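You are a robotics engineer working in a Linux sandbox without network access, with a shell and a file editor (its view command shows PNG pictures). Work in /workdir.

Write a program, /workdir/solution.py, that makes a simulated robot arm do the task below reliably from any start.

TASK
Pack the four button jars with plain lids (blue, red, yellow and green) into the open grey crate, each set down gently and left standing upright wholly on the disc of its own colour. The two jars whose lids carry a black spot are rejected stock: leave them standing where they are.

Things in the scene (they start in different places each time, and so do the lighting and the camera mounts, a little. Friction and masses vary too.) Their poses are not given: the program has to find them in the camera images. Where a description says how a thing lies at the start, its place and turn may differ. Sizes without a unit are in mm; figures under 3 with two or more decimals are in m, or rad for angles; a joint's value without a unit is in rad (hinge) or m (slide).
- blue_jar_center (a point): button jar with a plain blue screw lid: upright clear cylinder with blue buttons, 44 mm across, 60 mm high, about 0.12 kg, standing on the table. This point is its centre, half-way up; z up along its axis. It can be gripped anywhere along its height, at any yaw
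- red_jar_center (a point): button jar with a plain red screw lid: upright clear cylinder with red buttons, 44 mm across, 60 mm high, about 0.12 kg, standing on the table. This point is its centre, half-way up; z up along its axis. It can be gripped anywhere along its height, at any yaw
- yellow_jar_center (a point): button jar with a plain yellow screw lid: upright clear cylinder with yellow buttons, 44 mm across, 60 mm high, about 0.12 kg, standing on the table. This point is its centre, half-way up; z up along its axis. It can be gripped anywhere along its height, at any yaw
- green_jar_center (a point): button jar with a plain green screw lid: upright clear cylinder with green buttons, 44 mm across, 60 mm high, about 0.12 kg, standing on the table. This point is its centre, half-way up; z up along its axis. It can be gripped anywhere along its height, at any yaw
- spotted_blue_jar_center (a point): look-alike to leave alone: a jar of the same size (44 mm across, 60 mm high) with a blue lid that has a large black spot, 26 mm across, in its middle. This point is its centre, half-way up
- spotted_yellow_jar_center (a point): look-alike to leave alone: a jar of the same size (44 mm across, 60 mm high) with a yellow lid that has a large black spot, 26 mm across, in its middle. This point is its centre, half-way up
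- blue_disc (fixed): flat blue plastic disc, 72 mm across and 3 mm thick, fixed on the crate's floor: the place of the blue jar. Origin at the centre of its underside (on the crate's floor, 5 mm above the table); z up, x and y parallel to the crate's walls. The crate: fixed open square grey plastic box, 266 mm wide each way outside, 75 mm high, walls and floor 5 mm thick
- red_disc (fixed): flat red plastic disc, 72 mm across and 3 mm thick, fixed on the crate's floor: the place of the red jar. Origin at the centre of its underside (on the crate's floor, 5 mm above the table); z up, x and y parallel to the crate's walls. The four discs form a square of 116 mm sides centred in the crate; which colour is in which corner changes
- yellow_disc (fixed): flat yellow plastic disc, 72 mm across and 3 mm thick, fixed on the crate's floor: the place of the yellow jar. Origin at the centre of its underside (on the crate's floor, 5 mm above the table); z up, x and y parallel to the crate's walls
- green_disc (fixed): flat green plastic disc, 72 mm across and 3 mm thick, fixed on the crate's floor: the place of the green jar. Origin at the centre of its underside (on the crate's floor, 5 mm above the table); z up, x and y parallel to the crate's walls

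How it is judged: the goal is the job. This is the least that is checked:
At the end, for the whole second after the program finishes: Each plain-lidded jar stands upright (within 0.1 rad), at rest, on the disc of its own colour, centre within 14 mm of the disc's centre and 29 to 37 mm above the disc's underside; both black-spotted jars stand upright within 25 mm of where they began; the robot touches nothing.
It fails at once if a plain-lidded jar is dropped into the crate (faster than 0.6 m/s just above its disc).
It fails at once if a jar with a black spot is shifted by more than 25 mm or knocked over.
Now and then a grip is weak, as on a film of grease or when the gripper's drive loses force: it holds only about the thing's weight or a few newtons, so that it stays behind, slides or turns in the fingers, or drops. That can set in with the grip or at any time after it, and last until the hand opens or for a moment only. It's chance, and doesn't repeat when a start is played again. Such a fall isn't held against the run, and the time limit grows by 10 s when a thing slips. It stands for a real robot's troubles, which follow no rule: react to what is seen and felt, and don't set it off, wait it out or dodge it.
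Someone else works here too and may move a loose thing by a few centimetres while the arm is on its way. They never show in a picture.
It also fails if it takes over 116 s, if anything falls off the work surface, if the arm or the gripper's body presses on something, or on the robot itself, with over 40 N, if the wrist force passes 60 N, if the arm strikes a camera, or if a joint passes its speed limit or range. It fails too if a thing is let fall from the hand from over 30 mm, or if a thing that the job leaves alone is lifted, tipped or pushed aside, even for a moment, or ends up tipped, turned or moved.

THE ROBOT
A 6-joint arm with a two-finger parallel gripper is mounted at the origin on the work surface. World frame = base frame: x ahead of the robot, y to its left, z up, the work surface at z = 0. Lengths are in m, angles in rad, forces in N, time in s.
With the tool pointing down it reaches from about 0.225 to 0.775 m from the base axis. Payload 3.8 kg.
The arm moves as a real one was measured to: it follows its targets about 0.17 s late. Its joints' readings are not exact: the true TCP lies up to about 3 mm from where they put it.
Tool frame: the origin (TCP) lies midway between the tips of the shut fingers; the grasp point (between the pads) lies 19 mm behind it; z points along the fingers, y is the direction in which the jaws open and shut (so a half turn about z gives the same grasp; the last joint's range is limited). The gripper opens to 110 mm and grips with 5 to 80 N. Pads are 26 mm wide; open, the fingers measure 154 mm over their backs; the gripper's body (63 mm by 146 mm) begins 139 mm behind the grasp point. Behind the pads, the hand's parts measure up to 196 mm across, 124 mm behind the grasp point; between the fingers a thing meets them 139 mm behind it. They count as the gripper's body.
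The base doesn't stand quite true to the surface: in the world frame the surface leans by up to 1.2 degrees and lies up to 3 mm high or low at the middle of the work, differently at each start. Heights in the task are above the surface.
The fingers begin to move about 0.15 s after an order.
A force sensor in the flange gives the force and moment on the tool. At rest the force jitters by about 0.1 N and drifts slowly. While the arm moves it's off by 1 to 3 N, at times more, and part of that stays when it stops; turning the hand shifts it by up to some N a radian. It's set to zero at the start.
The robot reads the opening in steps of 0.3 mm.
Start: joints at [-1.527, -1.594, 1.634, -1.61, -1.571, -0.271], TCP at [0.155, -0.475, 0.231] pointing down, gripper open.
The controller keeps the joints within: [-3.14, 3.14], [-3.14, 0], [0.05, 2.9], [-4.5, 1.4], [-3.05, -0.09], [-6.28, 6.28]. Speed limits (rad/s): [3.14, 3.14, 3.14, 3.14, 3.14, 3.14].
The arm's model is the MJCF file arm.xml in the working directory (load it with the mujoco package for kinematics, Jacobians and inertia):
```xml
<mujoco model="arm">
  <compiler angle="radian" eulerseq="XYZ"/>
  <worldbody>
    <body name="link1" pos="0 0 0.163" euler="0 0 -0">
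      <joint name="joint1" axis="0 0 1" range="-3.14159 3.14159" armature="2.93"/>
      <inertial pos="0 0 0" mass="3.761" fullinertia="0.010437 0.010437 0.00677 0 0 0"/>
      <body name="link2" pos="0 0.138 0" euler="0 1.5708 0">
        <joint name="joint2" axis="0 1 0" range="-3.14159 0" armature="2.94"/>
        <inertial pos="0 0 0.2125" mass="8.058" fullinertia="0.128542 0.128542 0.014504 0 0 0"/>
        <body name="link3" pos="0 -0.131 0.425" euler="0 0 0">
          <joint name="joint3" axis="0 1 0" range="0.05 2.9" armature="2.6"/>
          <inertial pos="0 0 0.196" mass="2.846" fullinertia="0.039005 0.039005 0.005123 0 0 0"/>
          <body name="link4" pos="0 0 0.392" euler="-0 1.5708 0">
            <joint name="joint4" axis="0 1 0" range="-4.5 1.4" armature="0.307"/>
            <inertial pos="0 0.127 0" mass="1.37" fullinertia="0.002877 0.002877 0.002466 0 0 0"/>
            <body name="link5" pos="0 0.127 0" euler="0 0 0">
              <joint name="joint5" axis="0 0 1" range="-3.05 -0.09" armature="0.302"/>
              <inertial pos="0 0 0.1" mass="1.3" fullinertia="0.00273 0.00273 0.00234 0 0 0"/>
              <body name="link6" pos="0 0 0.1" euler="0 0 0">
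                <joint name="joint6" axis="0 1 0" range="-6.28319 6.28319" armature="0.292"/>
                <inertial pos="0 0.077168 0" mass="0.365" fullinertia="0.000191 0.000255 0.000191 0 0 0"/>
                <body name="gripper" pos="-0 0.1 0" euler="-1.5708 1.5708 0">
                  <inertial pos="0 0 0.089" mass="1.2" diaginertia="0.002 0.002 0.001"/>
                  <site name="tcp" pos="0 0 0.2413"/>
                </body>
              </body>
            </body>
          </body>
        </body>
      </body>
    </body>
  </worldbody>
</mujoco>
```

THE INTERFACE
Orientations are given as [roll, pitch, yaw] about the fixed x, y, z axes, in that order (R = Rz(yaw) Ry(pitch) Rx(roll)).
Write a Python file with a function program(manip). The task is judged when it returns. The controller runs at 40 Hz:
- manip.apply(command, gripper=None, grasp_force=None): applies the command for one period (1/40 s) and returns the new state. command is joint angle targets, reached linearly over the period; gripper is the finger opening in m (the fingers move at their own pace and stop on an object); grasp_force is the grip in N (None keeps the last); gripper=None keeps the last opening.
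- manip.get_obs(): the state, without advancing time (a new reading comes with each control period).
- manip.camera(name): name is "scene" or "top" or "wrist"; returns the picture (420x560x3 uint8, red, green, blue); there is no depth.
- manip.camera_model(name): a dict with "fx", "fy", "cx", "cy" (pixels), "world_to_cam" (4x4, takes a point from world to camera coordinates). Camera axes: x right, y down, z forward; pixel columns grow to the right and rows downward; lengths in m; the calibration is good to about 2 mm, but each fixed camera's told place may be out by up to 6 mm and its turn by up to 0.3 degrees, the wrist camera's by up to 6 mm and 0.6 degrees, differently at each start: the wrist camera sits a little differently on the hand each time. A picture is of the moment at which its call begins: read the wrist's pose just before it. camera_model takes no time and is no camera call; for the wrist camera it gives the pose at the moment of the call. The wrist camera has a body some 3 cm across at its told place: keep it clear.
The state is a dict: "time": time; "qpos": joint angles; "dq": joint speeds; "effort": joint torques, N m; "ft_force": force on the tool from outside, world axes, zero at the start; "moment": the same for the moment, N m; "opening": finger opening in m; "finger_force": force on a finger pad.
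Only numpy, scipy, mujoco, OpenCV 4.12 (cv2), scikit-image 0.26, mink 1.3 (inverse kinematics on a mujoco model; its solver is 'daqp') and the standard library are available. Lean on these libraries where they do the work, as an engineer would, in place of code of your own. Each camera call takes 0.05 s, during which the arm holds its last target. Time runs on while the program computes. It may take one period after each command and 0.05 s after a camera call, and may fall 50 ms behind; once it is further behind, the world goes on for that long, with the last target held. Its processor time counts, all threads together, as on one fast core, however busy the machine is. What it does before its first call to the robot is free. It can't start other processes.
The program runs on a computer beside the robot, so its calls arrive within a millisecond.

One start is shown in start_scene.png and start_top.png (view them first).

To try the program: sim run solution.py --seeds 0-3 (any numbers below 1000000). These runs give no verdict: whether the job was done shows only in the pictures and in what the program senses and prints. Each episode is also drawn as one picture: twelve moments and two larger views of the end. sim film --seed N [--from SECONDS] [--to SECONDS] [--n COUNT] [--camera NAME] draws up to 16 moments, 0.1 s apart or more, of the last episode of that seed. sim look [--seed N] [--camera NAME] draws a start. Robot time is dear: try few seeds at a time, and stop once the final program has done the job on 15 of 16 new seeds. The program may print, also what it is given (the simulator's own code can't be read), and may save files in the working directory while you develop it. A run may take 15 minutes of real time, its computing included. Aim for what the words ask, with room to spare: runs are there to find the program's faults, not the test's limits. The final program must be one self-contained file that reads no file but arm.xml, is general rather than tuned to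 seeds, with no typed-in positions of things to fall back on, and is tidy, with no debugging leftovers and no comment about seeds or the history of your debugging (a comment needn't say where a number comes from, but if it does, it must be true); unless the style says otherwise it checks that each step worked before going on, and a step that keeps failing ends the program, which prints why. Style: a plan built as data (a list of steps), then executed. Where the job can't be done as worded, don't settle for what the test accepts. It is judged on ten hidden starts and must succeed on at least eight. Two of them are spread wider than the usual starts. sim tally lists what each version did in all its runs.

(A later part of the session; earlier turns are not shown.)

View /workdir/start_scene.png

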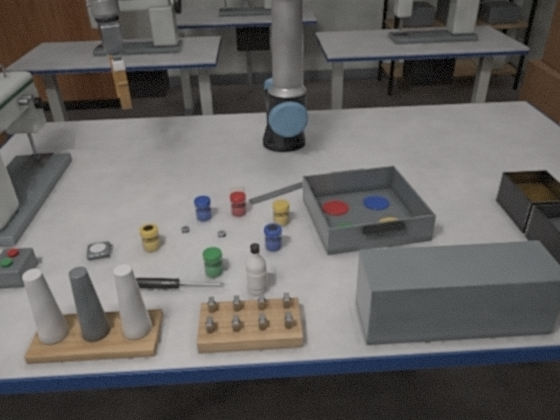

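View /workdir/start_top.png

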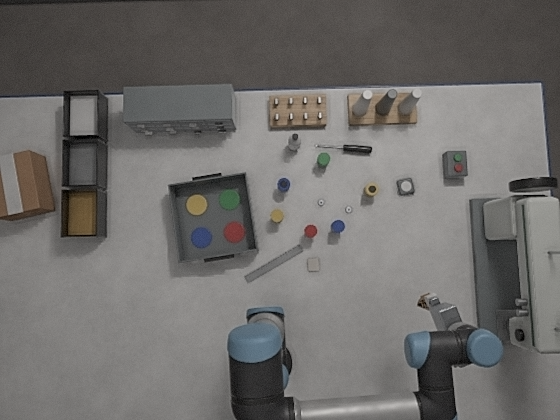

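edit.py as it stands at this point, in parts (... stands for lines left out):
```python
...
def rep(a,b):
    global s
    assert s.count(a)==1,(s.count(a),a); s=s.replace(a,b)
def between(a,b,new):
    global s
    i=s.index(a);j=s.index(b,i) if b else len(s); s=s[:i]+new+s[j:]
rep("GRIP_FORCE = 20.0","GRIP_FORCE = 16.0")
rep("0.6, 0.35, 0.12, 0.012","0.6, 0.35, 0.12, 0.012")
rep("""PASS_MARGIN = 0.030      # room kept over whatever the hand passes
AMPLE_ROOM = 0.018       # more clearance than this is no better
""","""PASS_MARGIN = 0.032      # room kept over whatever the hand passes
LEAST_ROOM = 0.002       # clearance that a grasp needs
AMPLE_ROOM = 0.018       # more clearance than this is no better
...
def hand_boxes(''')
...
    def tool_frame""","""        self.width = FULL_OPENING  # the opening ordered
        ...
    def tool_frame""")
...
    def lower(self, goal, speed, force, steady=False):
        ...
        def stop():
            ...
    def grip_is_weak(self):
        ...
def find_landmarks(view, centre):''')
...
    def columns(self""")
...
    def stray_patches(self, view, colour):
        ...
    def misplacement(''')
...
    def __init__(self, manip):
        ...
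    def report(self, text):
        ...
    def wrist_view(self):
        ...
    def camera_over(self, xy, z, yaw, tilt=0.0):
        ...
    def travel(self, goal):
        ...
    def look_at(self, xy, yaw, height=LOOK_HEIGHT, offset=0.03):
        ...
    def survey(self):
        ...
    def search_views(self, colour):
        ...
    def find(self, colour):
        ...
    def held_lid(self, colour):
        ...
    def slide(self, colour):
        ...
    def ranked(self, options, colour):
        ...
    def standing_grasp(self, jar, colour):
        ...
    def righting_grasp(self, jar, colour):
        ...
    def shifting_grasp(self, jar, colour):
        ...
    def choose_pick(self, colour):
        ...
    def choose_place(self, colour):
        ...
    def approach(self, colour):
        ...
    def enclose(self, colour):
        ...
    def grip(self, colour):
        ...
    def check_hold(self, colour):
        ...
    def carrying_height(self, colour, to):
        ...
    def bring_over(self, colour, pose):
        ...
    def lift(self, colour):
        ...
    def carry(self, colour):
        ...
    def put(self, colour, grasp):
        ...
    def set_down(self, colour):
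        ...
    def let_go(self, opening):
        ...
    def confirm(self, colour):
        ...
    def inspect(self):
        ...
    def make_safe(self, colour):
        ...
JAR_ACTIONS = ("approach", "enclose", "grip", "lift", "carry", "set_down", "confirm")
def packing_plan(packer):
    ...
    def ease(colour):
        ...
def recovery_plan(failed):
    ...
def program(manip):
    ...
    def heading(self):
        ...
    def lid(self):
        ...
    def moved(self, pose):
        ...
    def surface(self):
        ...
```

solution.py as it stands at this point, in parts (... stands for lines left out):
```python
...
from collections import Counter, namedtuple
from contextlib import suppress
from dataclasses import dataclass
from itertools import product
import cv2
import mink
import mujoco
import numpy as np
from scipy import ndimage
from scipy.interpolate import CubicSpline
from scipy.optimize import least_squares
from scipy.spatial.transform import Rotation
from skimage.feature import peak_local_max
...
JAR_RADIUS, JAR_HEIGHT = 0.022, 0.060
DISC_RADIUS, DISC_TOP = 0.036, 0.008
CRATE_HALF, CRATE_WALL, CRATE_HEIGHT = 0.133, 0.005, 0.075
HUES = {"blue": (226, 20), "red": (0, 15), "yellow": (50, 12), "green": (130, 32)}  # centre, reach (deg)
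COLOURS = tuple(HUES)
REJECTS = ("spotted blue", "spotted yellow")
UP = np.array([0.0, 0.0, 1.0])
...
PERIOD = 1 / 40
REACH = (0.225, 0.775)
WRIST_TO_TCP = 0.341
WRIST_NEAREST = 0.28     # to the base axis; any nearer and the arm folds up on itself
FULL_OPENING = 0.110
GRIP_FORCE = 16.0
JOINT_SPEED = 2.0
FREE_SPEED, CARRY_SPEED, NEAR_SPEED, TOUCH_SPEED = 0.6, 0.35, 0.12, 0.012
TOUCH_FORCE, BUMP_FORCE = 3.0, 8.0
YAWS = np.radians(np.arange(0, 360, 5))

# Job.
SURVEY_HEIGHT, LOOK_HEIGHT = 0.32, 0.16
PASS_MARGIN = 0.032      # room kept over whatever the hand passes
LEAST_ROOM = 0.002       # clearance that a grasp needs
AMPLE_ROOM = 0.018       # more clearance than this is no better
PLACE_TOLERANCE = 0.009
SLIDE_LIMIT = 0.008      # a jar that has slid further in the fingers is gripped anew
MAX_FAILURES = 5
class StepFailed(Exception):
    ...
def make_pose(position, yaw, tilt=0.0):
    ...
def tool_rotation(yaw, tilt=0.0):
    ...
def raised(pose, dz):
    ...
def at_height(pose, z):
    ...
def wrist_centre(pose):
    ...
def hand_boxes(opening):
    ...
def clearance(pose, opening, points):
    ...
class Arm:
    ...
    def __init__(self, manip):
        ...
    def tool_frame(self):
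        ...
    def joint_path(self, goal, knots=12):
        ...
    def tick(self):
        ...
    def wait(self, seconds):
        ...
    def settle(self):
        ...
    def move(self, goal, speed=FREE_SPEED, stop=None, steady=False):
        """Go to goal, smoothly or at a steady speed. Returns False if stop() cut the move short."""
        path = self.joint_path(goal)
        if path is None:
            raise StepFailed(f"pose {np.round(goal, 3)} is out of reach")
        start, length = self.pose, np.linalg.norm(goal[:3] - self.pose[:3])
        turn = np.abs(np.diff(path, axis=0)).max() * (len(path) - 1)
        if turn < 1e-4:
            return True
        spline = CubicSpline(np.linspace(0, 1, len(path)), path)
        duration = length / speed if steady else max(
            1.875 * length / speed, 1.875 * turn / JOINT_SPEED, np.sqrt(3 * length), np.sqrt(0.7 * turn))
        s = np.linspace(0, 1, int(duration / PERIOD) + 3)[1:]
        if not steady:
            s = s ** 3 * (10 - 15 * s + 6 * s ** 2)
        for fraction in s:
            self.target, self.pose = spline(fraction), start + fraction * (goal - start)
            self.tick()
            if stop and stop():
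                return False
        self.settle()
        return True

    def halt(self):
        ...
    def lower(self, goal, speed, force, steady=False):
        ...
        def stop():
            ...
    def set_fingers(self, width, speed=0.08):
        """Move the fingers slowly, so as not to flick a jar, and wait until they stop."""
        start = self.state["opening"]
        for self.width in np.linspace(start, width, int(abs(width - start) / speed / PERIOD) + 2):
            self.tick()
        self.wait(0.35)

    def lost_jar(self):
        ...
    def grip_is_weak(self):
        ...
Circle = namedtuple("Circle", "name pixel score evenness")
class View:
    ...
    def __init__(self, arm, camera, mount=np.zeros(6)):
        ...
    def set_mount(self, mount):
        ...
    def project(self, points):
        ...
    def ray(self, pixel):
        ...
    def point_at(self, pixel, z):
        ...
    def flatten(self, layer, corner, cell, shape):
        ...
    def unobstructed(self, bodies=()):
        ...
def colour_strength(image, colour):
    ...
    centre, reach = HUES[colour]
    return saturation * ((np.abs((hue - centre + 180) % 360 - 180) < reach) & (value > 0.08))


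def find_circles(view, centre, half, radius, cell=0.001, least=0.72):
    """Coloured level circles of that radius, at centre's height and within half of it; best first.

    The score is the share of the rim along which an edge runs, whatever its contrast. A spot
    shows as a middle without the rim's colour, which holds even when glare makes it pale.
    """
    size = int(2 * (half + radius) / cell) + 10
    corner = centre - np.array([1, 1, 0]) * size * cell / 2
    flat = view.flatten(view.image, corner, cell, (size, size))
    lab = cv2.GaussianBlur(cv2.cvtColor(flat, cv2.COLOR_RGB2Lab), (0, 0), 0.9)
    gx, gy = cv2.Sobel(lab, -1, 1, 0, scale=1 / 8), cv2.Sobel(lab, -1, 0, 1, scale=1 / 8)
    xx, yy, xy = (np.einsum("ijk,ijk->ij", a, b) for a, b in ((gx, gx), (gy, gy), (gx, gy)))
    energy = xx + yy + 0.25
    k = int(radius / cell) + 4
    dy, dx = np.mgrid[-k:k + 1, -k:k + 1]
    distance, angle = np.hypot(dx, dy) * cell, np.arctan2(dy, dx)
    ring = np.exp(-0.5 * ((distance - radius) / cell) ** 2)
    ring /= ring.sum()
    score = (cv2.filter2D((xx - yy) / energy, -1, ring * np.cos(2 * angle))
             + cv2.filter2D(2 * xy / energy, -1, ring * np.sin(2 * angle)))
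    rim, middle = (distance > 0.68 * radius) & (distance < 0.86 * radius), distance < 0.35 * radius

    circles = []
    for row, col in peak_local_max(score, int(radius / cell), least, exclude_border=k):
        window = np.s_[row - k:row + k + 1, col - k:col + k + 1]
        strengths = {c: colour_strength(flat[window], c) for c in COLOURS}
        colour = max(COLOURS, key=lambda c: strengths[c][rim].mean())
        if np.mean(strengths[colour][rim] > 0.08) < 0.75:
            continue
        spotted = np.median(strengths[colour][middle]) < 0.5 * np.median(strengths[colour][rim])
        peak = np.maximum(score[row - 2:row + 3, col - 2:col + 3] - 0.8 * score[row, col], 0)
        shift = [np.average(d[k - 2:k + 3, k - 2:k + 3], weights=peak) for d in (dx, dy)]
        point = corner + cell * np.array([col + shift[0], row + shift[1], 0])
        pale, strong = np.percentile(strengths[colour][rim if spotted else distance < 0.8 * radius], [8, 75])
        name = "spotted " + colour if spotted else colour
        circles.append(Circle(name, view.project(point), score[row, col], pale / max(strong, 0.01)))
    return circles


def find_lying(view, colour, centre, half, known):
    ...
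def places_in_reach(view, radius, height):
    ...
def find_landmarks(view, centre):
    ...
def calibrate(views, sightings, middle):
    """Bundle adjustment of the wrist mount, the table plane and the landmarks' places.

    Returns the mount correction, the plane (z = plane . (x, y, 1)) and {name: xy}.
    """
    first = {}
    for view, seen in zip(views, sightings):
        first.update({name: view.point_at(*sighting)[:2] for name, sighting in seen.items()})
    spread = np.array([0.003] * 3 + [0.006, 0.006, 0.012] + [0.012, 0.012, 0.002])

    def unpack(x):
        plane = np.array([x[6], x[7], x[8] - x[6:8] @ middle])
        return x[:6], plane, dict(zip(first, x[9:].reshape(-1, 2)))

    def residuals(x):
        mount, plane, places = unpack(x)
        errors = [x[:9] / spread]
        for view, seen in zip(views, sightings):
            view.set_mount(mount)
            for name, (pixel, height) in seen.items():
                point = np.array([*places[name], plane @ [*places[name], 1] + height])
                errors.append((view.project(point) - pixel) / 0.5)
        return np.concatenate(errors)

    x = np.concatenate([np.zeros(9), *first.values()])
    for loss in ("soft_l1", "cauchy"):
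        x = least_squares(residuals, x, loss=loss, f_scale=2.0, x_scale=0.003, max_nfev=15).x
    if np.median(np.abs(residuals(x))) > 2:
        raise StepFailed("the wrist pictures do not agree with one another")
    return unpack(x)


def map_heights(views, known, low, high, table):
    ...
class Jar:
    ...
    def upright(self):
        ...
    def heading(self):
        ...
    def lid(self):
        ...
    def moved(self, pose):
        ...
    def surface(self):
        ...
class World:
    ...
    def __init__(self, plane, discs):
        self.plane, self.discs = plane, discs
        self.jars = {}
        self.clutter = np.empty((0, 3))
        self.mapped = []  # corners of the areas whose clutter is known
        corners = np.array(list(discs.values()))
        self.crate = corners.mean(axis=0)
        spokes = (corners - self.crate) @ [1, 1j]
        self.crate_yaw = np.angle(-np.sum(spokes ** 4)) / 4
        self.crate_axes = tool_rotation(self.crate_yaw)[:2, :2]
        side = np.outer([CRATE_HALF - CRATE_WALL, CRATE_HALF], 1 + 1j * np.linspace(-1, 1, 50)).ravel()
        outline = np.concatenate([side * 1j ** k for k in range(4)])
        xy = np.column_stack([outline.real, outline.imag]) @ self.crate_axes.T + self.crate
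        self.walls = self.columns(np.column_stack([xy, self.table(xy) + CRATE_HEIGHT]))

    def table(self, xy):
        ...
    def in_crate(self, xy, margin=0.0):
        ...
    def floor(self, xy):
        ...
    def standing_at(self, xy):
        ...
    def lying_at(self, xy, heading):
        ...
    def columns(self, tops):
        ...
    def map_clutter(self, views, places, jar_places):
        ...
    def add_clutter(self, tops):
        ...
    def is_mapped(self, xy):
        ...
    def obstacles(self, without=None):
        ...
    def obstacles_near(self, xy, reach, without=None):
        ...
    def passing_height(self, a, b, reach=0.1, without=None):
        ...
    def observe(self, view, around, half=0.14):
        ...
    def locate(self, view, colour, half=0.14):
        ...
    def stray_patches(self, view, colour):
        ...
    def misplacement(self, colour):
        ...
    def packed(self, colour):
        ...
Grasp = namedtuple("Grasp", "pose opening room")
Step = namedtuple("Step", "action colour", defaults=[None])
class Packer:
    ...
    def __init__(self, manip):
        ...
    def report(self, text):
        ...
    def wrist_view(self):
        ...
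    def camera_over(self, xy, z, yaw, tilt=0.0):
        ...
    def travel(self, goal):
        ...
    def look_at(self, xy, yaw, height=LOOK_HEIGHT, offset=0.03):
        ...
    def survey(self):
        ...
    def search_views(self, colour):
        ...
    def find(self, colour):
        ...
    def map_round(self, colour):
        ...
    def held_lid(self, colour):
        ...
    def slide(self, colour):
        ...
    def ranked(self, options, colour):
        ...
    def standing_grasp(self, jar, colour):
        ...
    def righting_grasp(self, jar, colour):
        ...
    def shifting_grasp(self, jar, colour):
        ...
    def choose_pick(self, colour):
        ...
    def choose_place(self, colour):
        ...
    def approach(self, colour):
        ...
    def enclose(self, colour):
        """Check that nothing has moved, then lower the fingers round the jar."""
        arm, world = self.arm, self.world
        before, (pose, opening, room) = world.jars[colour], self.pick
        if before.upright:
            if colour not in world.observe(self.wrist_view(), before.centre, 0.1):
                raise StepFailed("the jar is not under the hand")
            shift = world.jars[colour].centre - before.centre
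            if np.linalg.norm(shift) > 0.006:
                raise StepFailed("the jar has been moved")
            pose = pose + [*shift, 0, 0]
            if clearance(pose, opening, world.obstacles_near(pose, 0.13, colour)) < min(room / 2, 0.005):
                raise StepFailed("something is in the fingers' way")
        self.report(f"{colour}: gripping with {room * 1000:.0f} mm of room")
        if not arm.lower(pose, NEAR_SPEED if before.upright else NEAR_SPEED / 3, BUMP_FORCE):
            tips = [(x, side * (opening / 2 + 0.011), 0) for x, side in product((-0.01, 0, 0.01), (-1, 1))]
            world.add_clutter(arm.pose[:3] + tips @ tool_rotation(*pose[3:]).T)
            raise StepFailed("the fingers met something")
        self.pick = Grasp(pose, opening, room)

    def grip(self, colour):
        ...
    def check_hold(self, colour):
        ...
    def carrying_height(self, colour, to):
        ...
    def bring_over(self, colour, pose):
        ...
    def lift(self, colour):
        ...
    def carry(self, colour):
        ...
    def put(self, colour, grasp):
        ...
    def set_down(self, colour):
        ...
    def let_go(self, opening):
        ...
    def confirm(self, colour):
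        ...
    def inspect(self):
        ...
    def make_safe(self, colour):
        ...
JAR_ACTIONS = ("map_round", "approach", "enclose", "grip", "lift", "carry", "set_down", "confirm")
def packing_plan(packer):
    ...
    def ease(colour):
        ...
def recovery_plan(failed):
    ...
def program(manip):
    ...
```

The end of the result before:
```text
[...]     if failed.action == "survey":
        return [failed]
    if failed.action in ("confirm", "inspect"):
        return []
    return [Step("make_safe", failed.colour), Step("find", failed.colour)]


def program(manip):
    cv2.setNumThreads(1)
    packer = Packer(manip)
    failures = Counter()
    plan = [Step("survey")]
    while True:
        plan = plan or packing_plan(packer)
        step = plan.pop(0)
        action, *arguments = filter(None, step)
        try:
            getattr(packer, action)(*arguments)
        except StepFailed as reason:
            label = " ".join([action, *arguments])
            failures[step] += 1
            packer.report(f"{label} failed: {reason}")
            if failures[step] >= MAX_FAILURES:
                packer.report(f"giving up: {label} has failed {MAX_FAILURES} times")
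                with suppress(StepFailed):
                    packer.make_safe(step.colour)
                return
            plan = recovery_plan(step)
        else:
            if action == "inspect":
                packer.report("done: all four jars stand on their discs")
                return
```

```bash
cd /workdir; cat > edit10.py <<'E'
exec(open('edit.py').read().split("rep(\"GRIP_FORCE")[0])
rep("0.6, 0.35, 0.12, 0.012","0.6, 0.35, 0.08, 0.012")
rep("NEAR_SPEED / 3","NEAR_SPEED / 2")
rep('''        for self.width in np.linspace(start, width, int(abs(width - start) / speed / PERIOD) + 2):
''','''        for order in np.linspace(start, width, int(abs(width - start) / speed / PERIOD) + 2):
            self.width = order
''')
rep('''        self.crate_yaw = np.angle(-np.sum(spokes ** 4)) / 4
        self.crate_axes = tool_rotation(self.crate_yaw)[:2, :2]
''','''        crate_yaw = np.angle(-np.sum(spokes ** 4)) / 4  # the discs lie on the crate's diagonals
        self.crate_axes = tool_rotation(crate_yaw)[:2, :2]
''')
rep('''    The score is the share of the rim along which an edge runs, whatever its contrast. A spot
    shows as a middle without the rim's colour, which holds even when glare makes it pale.
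''','''    The score is roughly the share of the rim along which an edge runs, whatever its contrast;
    the evenness is 1 for a face of uniform colour. A spot shows as a middle without the rim's
    colour, which holds even when glare makes it pale.
''')
rep('''    spread = np.array([0.003] * 3 + [0.006, 0.006, 0.012] + [0.012, 0.012, 0.002])
''','''    # Expected size of the mount's shift and turn, and of the table's slopes and height.
    spread = np.array([0.003, 0.003, 0.003, 0.006, 0.006, 0.012, 0.012, 0.012, 0.002])
''')
rep('''        duration = length / speed if steady''','''        # A minimum-jerk move peaks at 1.875 times its mean speed; the roots bound its acceleration.
        duration = length / speed if steady''')
open('solution.py','w').write(s)
E
python edit10.py; sim run solution.py --seeds 100-103
```

```text
seed 100: ran (74.18 s, 1.31 s of it while the program computed)
  peaks (forces smoothed over 0.04 s; joint_speed as a share of its limit): {'wrist_N': 9.46, 'joint_speed': 0.59}
  printed:
      16.2 s  blue: gripping with 44 mm of room
      24.6 s  blue: touched down at -0.7 mm
      26.2 s  blue: standing 1.0 mm from the disc's centre
      29.6 s  yellow: gripping with 23 mm of room
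      38.7 s  yellow: touched down at -0.5 mm
      40.3 s  yellow: standing 1.3 mm from the disc's centre
      43.8 s  red: gripping with 21 mm of room
      54.3 s  red: touched down at -1.6 mm
      55.9 s  red: standing 1.7 mm from the disc's centre
      59.6 s  green: gripping with 20 mm of room
      70.2 s  green: touched down at -1.3 mm
      71.8 s  green: standing 1.1 mm from the disc's centre
      72.8 s  done: all four jars stand on their discs
seed 101: ran (75.94 s, 1.47 s of it while the program computed)
  peaks (forces smoothed over 0.04 s; joint_speed as a share of its limit): {'wrist_N': 10.59, 'joint_speed': 0.58}
  printed:
      16.8 s  red: gripping with 34 mm of room
      25.7 s  red: touched down at -0.4 mm
      27.2 s  red: standing 1.2 mm from the disc's centre
      30.7 s  yellow: gripping with 19 mm of room
      41.0 s  yellow: touched down at +0.5 mm
      42.6 s  yellow: standing 1.6 mm from the disc's centre
      46.2 s  green: gripping with 40 mm of room
      56.3 s  green: touched down at +0.3 mm
      57.8 s  green: standing 1.0 mm from the disc's centre
      61.8 s  blue: gripping with 22 mm of room
      71.9 s  blue: touched down at +4.9 mm
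      73.5 s  blue: standing 0.6 mm from the disc's centre
      74.6 s  done: all four jars stand on their discs
seed 102: ran (74.43 s, 1.2 s of it while the program computed)
  peaks (forces smoothed over 0.04 s; joint_speed as a share of its limit): {'wrist_N': 11.96, 'joint_speed': 0.59}; upsets: ['blue_jar was moved 26 mm at 16.2 s']
  printed:
      16.9 s  red: gripping with 50 mm of room
      26.5 s  red: touched down at +0.3 mm
      28.1 s  red: standing 0.8 mm from the disc's centre
      31.7 s  green: gripping with 20 mm of room
      42.5 s  green: touched down at +0.7 mm
      44.0 s  green: standing 1.9 mm from the disc's centre
      47.2 s  yellow: gripping with 24 mm of room
      55.9 s  yellow: touched down at +0.1 mm
      57.5 s  yellow: standing 1.9 mm from the disc's centre
      60.5 s  blue: gripping with 34 mm of room
      70.4 s  blue: touched down at -0.7 mm
      71.9 s  blue: standing 1.9 mm from the disc's centre
      73.1 s  done: all four jars stand on their discs
seed 103: ran (73.13 s, 1.48 s of it while the program computed)
  peaks (forces smoothed over 0.04 s; joint_speed as a share of its limit): {'wrist_N': 12.23, 'joint_speed': 0.59}; upsets: ['blue_jar was moved 18 mm at 14.5 s']
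  printed:
      16.8 s  yellow: gripping with 22 mm of room
      26.2 s  yellow: touched down at -1.4 mm
      27.8 s  yellow: standing 0.8 mm from the disc's centre
      30.6 s  blue: gripping with 24 mm of room
      40.3 s  blue: touched down at -1.6 mm
      41.9 s  blue: standing 0.1 mm from the disc's centre
      45.3 s  red: gripping with 19 mm of room
      55.3 s  red: touched down at -2.8 mm
      56.9 s  red: standing 0.1 mm from the disc's centre
      60.3 s  green: gripping with 20 mm of room
      69.2 s  green: touched down at -0.7 mm
      70.7 s  green: standing 1.8 mm from the disc's centre
      71.8 s  done: all four jars stand on their discs
seed 100 drawn, picture: /workdir/pics/film_18_100.png
seed 101 drawn, picture: /workdir/pics/film_18_101.png
seed 102 drawn, picture: /workdir/pics/film_18_102.png
seed 103 drawn, picture: /workdir/pics/film_18_103.png
4 run
```

```bash
cd /workdir; sim run solution.py --seeds 104-109 | grep -v "gripping\|drawn"; cat > ends.py <<'E'
import sys,cv2,glob,numpy as np,os
ims=[]
for s in sys.argv[1:]:
    f=max(glob.glob(f'pics/film_*_{s}.png'),key=os.path.getmtime);i=cv2.imread(f)[675:]
    a=i[:300,60:560].copy();cv2.putText(a,s,(5,50),0,1,(0,255,255),2);ims.append(np.hstack([a,cv2.resize(i[80:320,740:1060],(400,300))]))
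cv2.imwrite('m.png',np.vstack([np.hstack(ims[i:i+2]) for i in range(0,len(ims),2)]))
E
python ends.py 100 101 102 103 104 105 106 107 108 109
```

View /workdir/m.png

```text
seed 104: ran (75.22 s, 1.39 s of it while the program computed)
  peaks (forces smoothed over 0.04 s; joint_speed as a share of its limit): {'wrist_N': 13.91, 'joint_speed': 0.59}
  printed:
      26.7 s  green: touched down at +0.5 mm
      28.3 s  green: standing 1.8 mm from the disc's centre
      41.5 s  yellow: touched down at +0.4 mm
      43.1 s  yellow: standing 2.5 mm from the disc's centre
      57.6 s  red: touched down at +0.5 mm
      59.2 s  red: standing 2.4 mm from the disc's centre
      71.3 s  blue: touched down at +0.5 mm
      72.8 s  blue: standing 2.0 mm from the disc's centre
      73.9 s  done: all four jars stand on their discs
seed 105: ran (78.19 s, 1.92 s of it while the program computed)
  peaks (forces smoothed over 0.04 s; joint_speed as a share of its limit): {'wrist_N': 12.17, 'joint_speed': 0.59}; upsets: ['blue_jar was moved 29 mm at 16.7 s']
  printed:
      28.3 s  yellow: touched down at -1.1 mm
      29.9 s  yellow: standing 1.1 mm from the disc's centre
      44.9 s  red: touched down at -2.8 mm
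      46.4 s  red: standing 0.4 mm from the disc's centre
      58.6 s  green: touched down at -1.4 mm
      60.2 s  green: standing 1.0 mm from the disc's centre
      74.2 s  blue: touched down at +0.7 mm
      75.8 s  blue: standing 1.0 mm from the disc's centre
      76.8 s  done: all four jars stand on their discs
seed 106: ran (77.89 s, 1.77 s of it while the program computed)
  peaks (forces smoothed over 0.04 s; joint_speed as a share of its limit): {'wrist_N': 10.52, 'joint_speed': 0.59}
  printed:
      28.6 s  blue: touched down at -5.9 mm
      30.2 s  blue: standing 2.7 mm from the disc's centre
      44.6 s  green: touched down at -4.4 mm
      46.2 s  green: standing 1.9 mm from the disc's centre
      59.6 s  yellow: touched down at -4.6 mm
      61.2 s  yellow: standing 1.4 mm from the disc's centre
      73.9 s  red: touched down at -4.6 mm
      75.5 s  red: standing 2.7 mm from the disc's centre
      76.5 s  done: all four jars stand on their discs
seed 107: ran (83.41 s, 1.76 s of it while the program computed)
  peaks (forces smoothed over 0.04 s; joint_speed as a share of its limit): {'wrist_N': 11.02, 'joint_speed': 0.59}
  printed:
      28.9 s  yellow: touched down at -2.8 mm
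      30.5 s  yellow: standing 0.7 mm from the disc's centre
      43.5 s  green: no touch felt at -9.0 mm
      45.1 s  green: standing 0.8 mm from the disc's centre
      51.4 s  grip red failed: the grip is weak
      65.2 s  red: touched down at -2.7 mm
      66.8 s  red: standing 1.9 mm from the disc's centre
      79.4 s  blue: touched down at -1.3 mm
      81.0 s  blue: standing 2.0 mm from the disc's centre
      82.1 s  done: all four jars stand on their discs
seed 108: ran (76.78 s, 1.16 s of it while the program computed)
  peaks (forces smoothed over 0.04 s; joint_speed as a share of its limit): {'wrist_N': 9.98, 'joint_speed': 0.61}; upsets: ['blue_jar was moved 27 mm at 14.5 s']
  printed:
      27.6 s  green: touched down at -1.6 mm
      29.2 s  green: standing 1.4 mm from the disc's centre
      41.2 s  blue: touched down at -1.3 mm
      42.8 s  blue: standing 1.3 mm from the disc's centre
      57.9 s  red: touched down at -5.5 mm
      59.5 s  red: standing 1.2 mm from the disc's centre
      72.8 s  yellow: touched down at -2.8 mm
      74.4 s  yellow: standing 1.1 mm from the disc's centre
      75.4 s  done: all four jars stand on their discs
seed 109: ran (95.98 s, 3.93 s of it while the program computed)
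  peaks (forces smoothed over 0.04 s; joint_speed as a share of its limit): {'wrist_N': 11.17, 'joint_speed': 0.58}
  printed:
      28.6 s  red: touched down at +2.0 mm
      30.2 s  red: standing 1.7 mm from the disc's centre
      37.9 s  grip green failed: the grip is weak
      53.1 s  yellow: touched down at +1.5 mm
      54.7 s  yellow: standing 3.4 mm from the disc's centre
      61.8 s  grip green failed: the grip is weak
      76.0 s  green: touched down at +0.5 mm
      77.6 s  green: standing 0.9 mm from the disc's centre
      91.9 s  blue: touched down at +1.2 mm
      93.7 s  blue: standing 1.3 mm from the disc's centre
      94.6 s  done: all four jars stand on their discs
6 run
```

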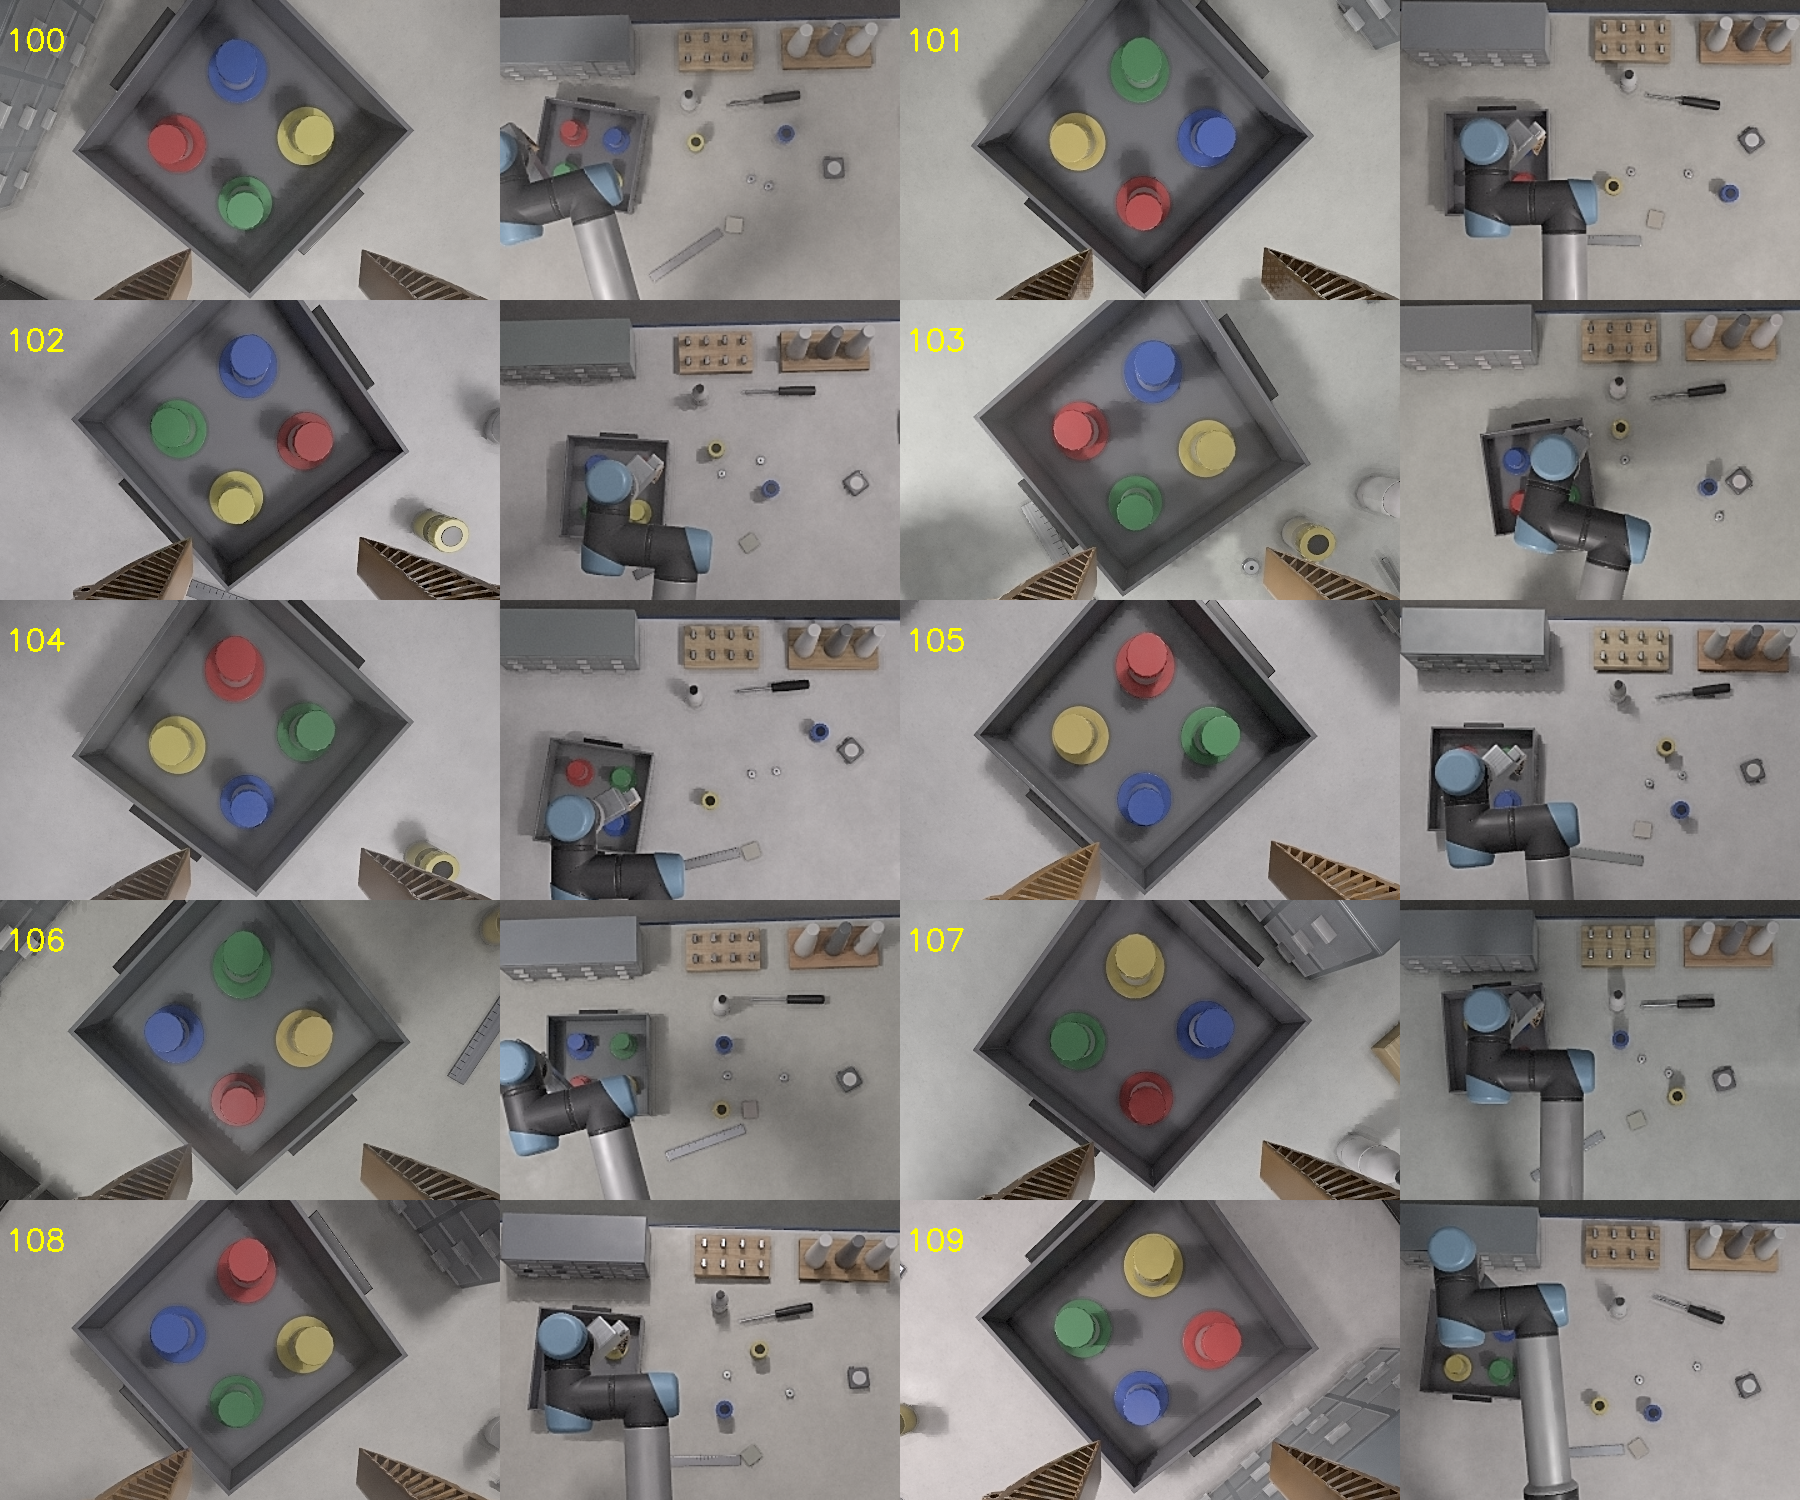

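```bash
cd /workdir; sim run solution.py --seeds 110-115 | grep -v "drawn"; python ends.py 110 111 112 113 114 115; sim tally
```

View /workdir/m.png

```text
seed 110: ran (72.04 s, 1.22 s of it while the program computed)
  peaks (forces smoothed over 0.04 s; joint_speed as a share of its limit): {'wrist_N': 10.21, 'joint_speed': 0.59}
  printed:
      16.5 s  blue: gripping with 23 mm of room
      26.3 s  blue: touched down at -1.5 mm
      27.8 s  blue: standing 1.9 mm from the disc's centre
      30.7 s  green: gripping with 22 mm of room
      39.9 s  green: touched down at -0.2 mm
      41.4 s  green: standing 1.9 mm from the disc's centre
      44.7 s  red: gripping with 23 mm of room
      54.2 s  red: touched down at -0.4 mm
      55.7 s  red: standing 1.1 mm from the disc's centre
      59.1 s  yellow: gripping with 20 mm of room
      68.1 s  yellow: touched down at -1.6 mm
      69.6 s  yellow: standing 1.8 mm from the disc's centre
      70.7 s  done: all four jars stand on their discs
seed 111: ran (72.13 s, 1.9 s of it while the program computed)
  peaks (forces smoothed over 0.04 s; joint_speed as a share of its limit): {'wrist_N': 9.65, 'joint_speed': 0.61}
  printed:
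      16.5 s  blue: gripping with 30 mm of room
      25.9 s  blue: touched down at +0.3 mm
      27.5 s  blue: standing 1.0 mm from the disc's centre
      30.3 s  red: gripping with 18 mm of room
      38.7 s  red: touched down at +0.3 mm
      40.3 s  red: standing 0.9 mm from the disc's centre
      43.0 s  yellow: gripping with 33 mm of room
      52.3 s  yellow: touched down at +0.1 mm
      53.9 s  yellow: standing 0.1 mm from the disc's centre
      58.0 s  green: gripping with 5 mm of room
      68.2 s  green: touched down at +0.4 mm
      69.7 s  green: standing 0.2 mm from the disc's centre
      70.8 s  done: all four jars stand on their discs
seed 112: ran (79.58 s, 2.0 s of it while the program computed)
  peaks (forces smoothed over 0.04 s; joint_speed as a share of its limit): {'wrist_N': 12.39, 'joint_speed': 0.57}
  printed:
      17.2 s  green: gripping with 53 mm of room
      26.1 s  green: touched down at -1.1 mm
      27.7 s  green: standing 2.6 mm from the disc's centre
      32.5 s  red: gripping with 44 mm of room
      42.5 s  red: touched down at -0.3 mm
      44.1 s  red: standing 1.0 mm from the disc's centre
      48.2 s  blue: gripping with 38 mm of room
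      59.7 s  blue: touched down at -4.3 mm
      61.3 s  blue: standing 2.9 mm from the disc's centre
      65.2 s  yellow: gripping with 20 mm of room
      75.5 s  yellow: touched down at -1.7 mm
      77.1 s  yellow: standing 1.0 mm from the disc's centre
      78.2 s  done: all four jars stand on their discs
seed 113: ran (77.08 s, 1.26 s of it while the program computed)
  peaks (forces smoothed over 0.04 s; joint_speed as a share of its limit): {'wrist_N': 9.6, 'joint_speed': 0.59}
  printed:
      17.7 s  blue: gripping with 28 mm of room
      28.8 s  blue: touched down at -0.5 mm
      30.3 s  blue: standing 0.9 mm from the disc's centre
      33.4 s  yellow: gripping with 23 mm of room
      42.6 s  yellow: touched down at -0.8 mm
      44.2 s  yellow: standing 1.2 mm from the disc's centre
      47.6 s  red: gripping with 21 mm of room
      58.4 s  red: touched down at -1.3 mm
      60.0 s  red: standing 1.1 mm from the disc's centre
      63.4 s  green: gripping with 38 mm of room
      73.0 s  green: touched down at -0.1 mm
      74.6 s  green: standing 1.9 mm from the disc's centre
      75.7 s  done: all four jars stand on their discs
seed 114: ran (87.63 s, 1.33 s of it while the program computed)
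  peaks (forces smoothed over 0.04 s; joint_speed as a share of its limit): {'wrist_N': 9.73, 'joint_speed': 0.61}
  printed:
      17.0 s  yellow: gripping with 51 mm of room
      27.2 s  yellow: touched down at -2.8 mm
      28.8 s  yellow: standing 1.8 mm from the disc's centre
      33.0 s  green: gripping with 21 mm of room
      43.6 s  green: no touch felt at -9.0 mm
      45.2 s  green: standing 0.9 mm from the disc's centre
      49.1 s  blue: gripping with 27 mm of room
      52.5 s  lift blue failed: the jar slipped out of the fingers
      57.1 s  red: gripping with 41 mm of room
      68.1 s  red: touched down at -4.2 mm
      69.7 s  red: standing 1.5 mm from the disc's centre
      73.0 s  blue: gripping with 27 mm of room
      83.6 s  blue: touched down at -3.5 mm
      85.2 s  blue: standing 1.7 mm from the disc's centre
      86.3 s  done: all four jars stand on their discs
seed 115: ran (76.06 s, 1.53 s of it while the program computed)
  peaks (forces smoothed over 0.04 s; joint_speed as a share of its limit): {'wrist_N': 9.49, 'joint_speed': 0.58}
  printed:
      17.7 s  green: gripping with 46 mm of room
      29.0 s  green: touched down at -0.4 mm
      30.6 s  green: standing 2.0 mm from the disc's centre
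      33.5 s  red: gripping with 19 mm of room
      42.8 s  red: touched down at -0.2 mm
      44.3 s  red: standing 0.1 mm from the disc's centre
      48.2 s  yellow: gripping with 19 mm of room
      58.3 s  yellow: touched down at -0.4 mm
      59.9 s  yellow: standing 0.7 mm from the disc's centre
      63.0 s  blue: gripping with 58 mm of room
      72.0 s  blue: touched down at +0.6 mm
      73.6 s  blue: standing 0.8 mm from the disc's centre
      74.7 s  done: all four jars stand on their discs
6 run
version 1, probe.py: 1 runs, on seeds 0; peak wrist force 1 N, highest fall 0 mm, largest shift of a thing to be left alone 0 mm
version 2, probe2.py: 2 runs, on seeds 1,4; peak wrist force 2 N, highest fall 0 mm, largest shift of a thing to be left alone 0 mm
version 3, dev.py: 1 runs, on seeds 0; peak wrist force 12 N, highest fall 0 mm, largest shift of a thing to be left alone 0 mm
version 4, dev.py: 1 runs, on seeds 0; peak wrist force 42 N, highest fall 0 mm, largest shift of a thing to be left alone 0 mm
version 5, dev.py: 4 runs, on seeds 1-4; peak wrist force 11 N, highest fall 0 mm, largest shift of a thing to be left alone 0 mm
version 6, dev.py: 1 runs, on seeds 0; peak wrist force 2 N, highest fall 0 mm, largest shift of a thing to be left alone 0 mm
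version 7, dev2.py: 1 runs, on seeds 5; peak wrist force 19 N, highest fall 96 mm, largest shift of a thing to be left alone 36 mm
version 8, dev2.py: 1 runs, on seeds 5; peak wrist force 9 N, highest fall 92 mm, largest shift of a thing to be left alone 38 mm
version 9, dev.py: 1 runs, on seeds 0; peak wrist force 12 N, highest fall 0 mm, largest shift of a thing to be left alone 0 mm
version 10, dev2.py: 1 runs, on seeds 5; peak wrist force 46 N, highest fall 71 mm, largest shift of a thing to be left alone 0 mm
version 11, solution.py as it stands: 16 runs, on seeds 100-115; peak wrist force 14 N, highest fall 0 mm, largest shift of a thing to be left alone 0 mm
```

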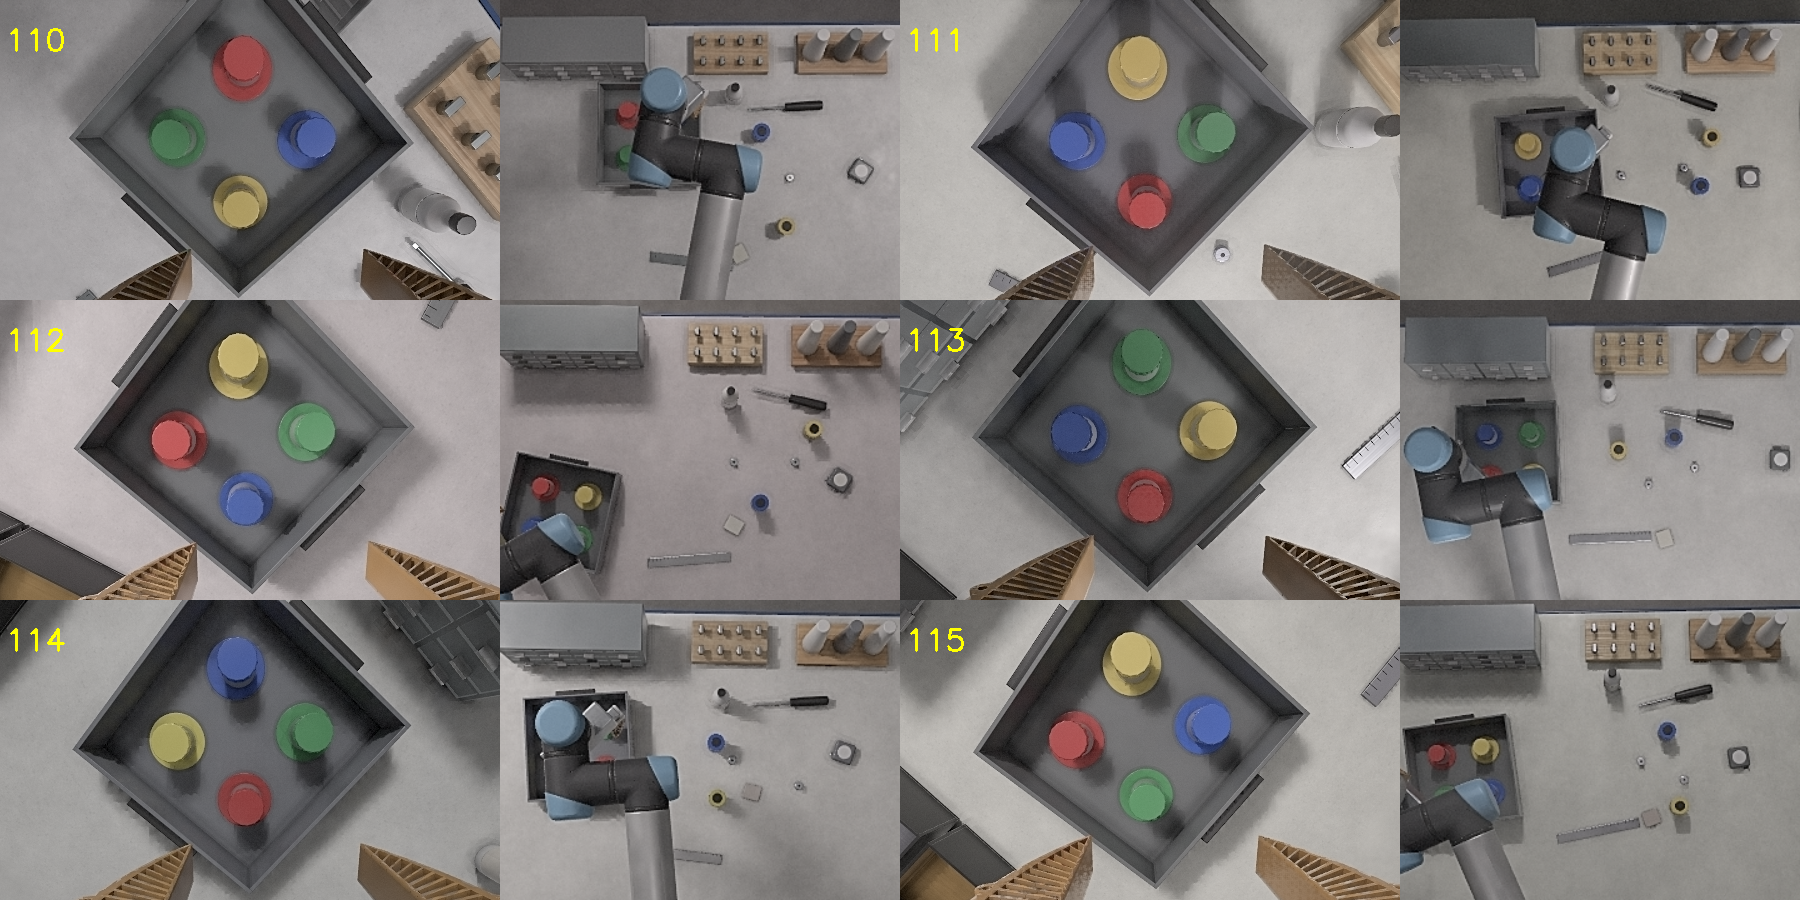

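```bash
cd /workdir; mkdir -p scratch; mv data edit*.py t[0-9]*.py h[0-9].py dev*.py probe*.py lay.py off.py vis.py show.py wrap.py ends.py trace.py_ m.png m2.png o2.txt scratch/; rm -rf __pycache__; ls; grep -n -i "seed\|open(\|pickle" solution.py; sim tally | tail -1
```

```text
arm.xml
pics
scratch
solution.py
start_scene.png
start_top.png
version 11, solution.py as it stands: 16 runs, on seeds 100-115; peak wrist force 14 N, highest fall 0 mm, largest shift of a thing to be left alone 0 mm
```

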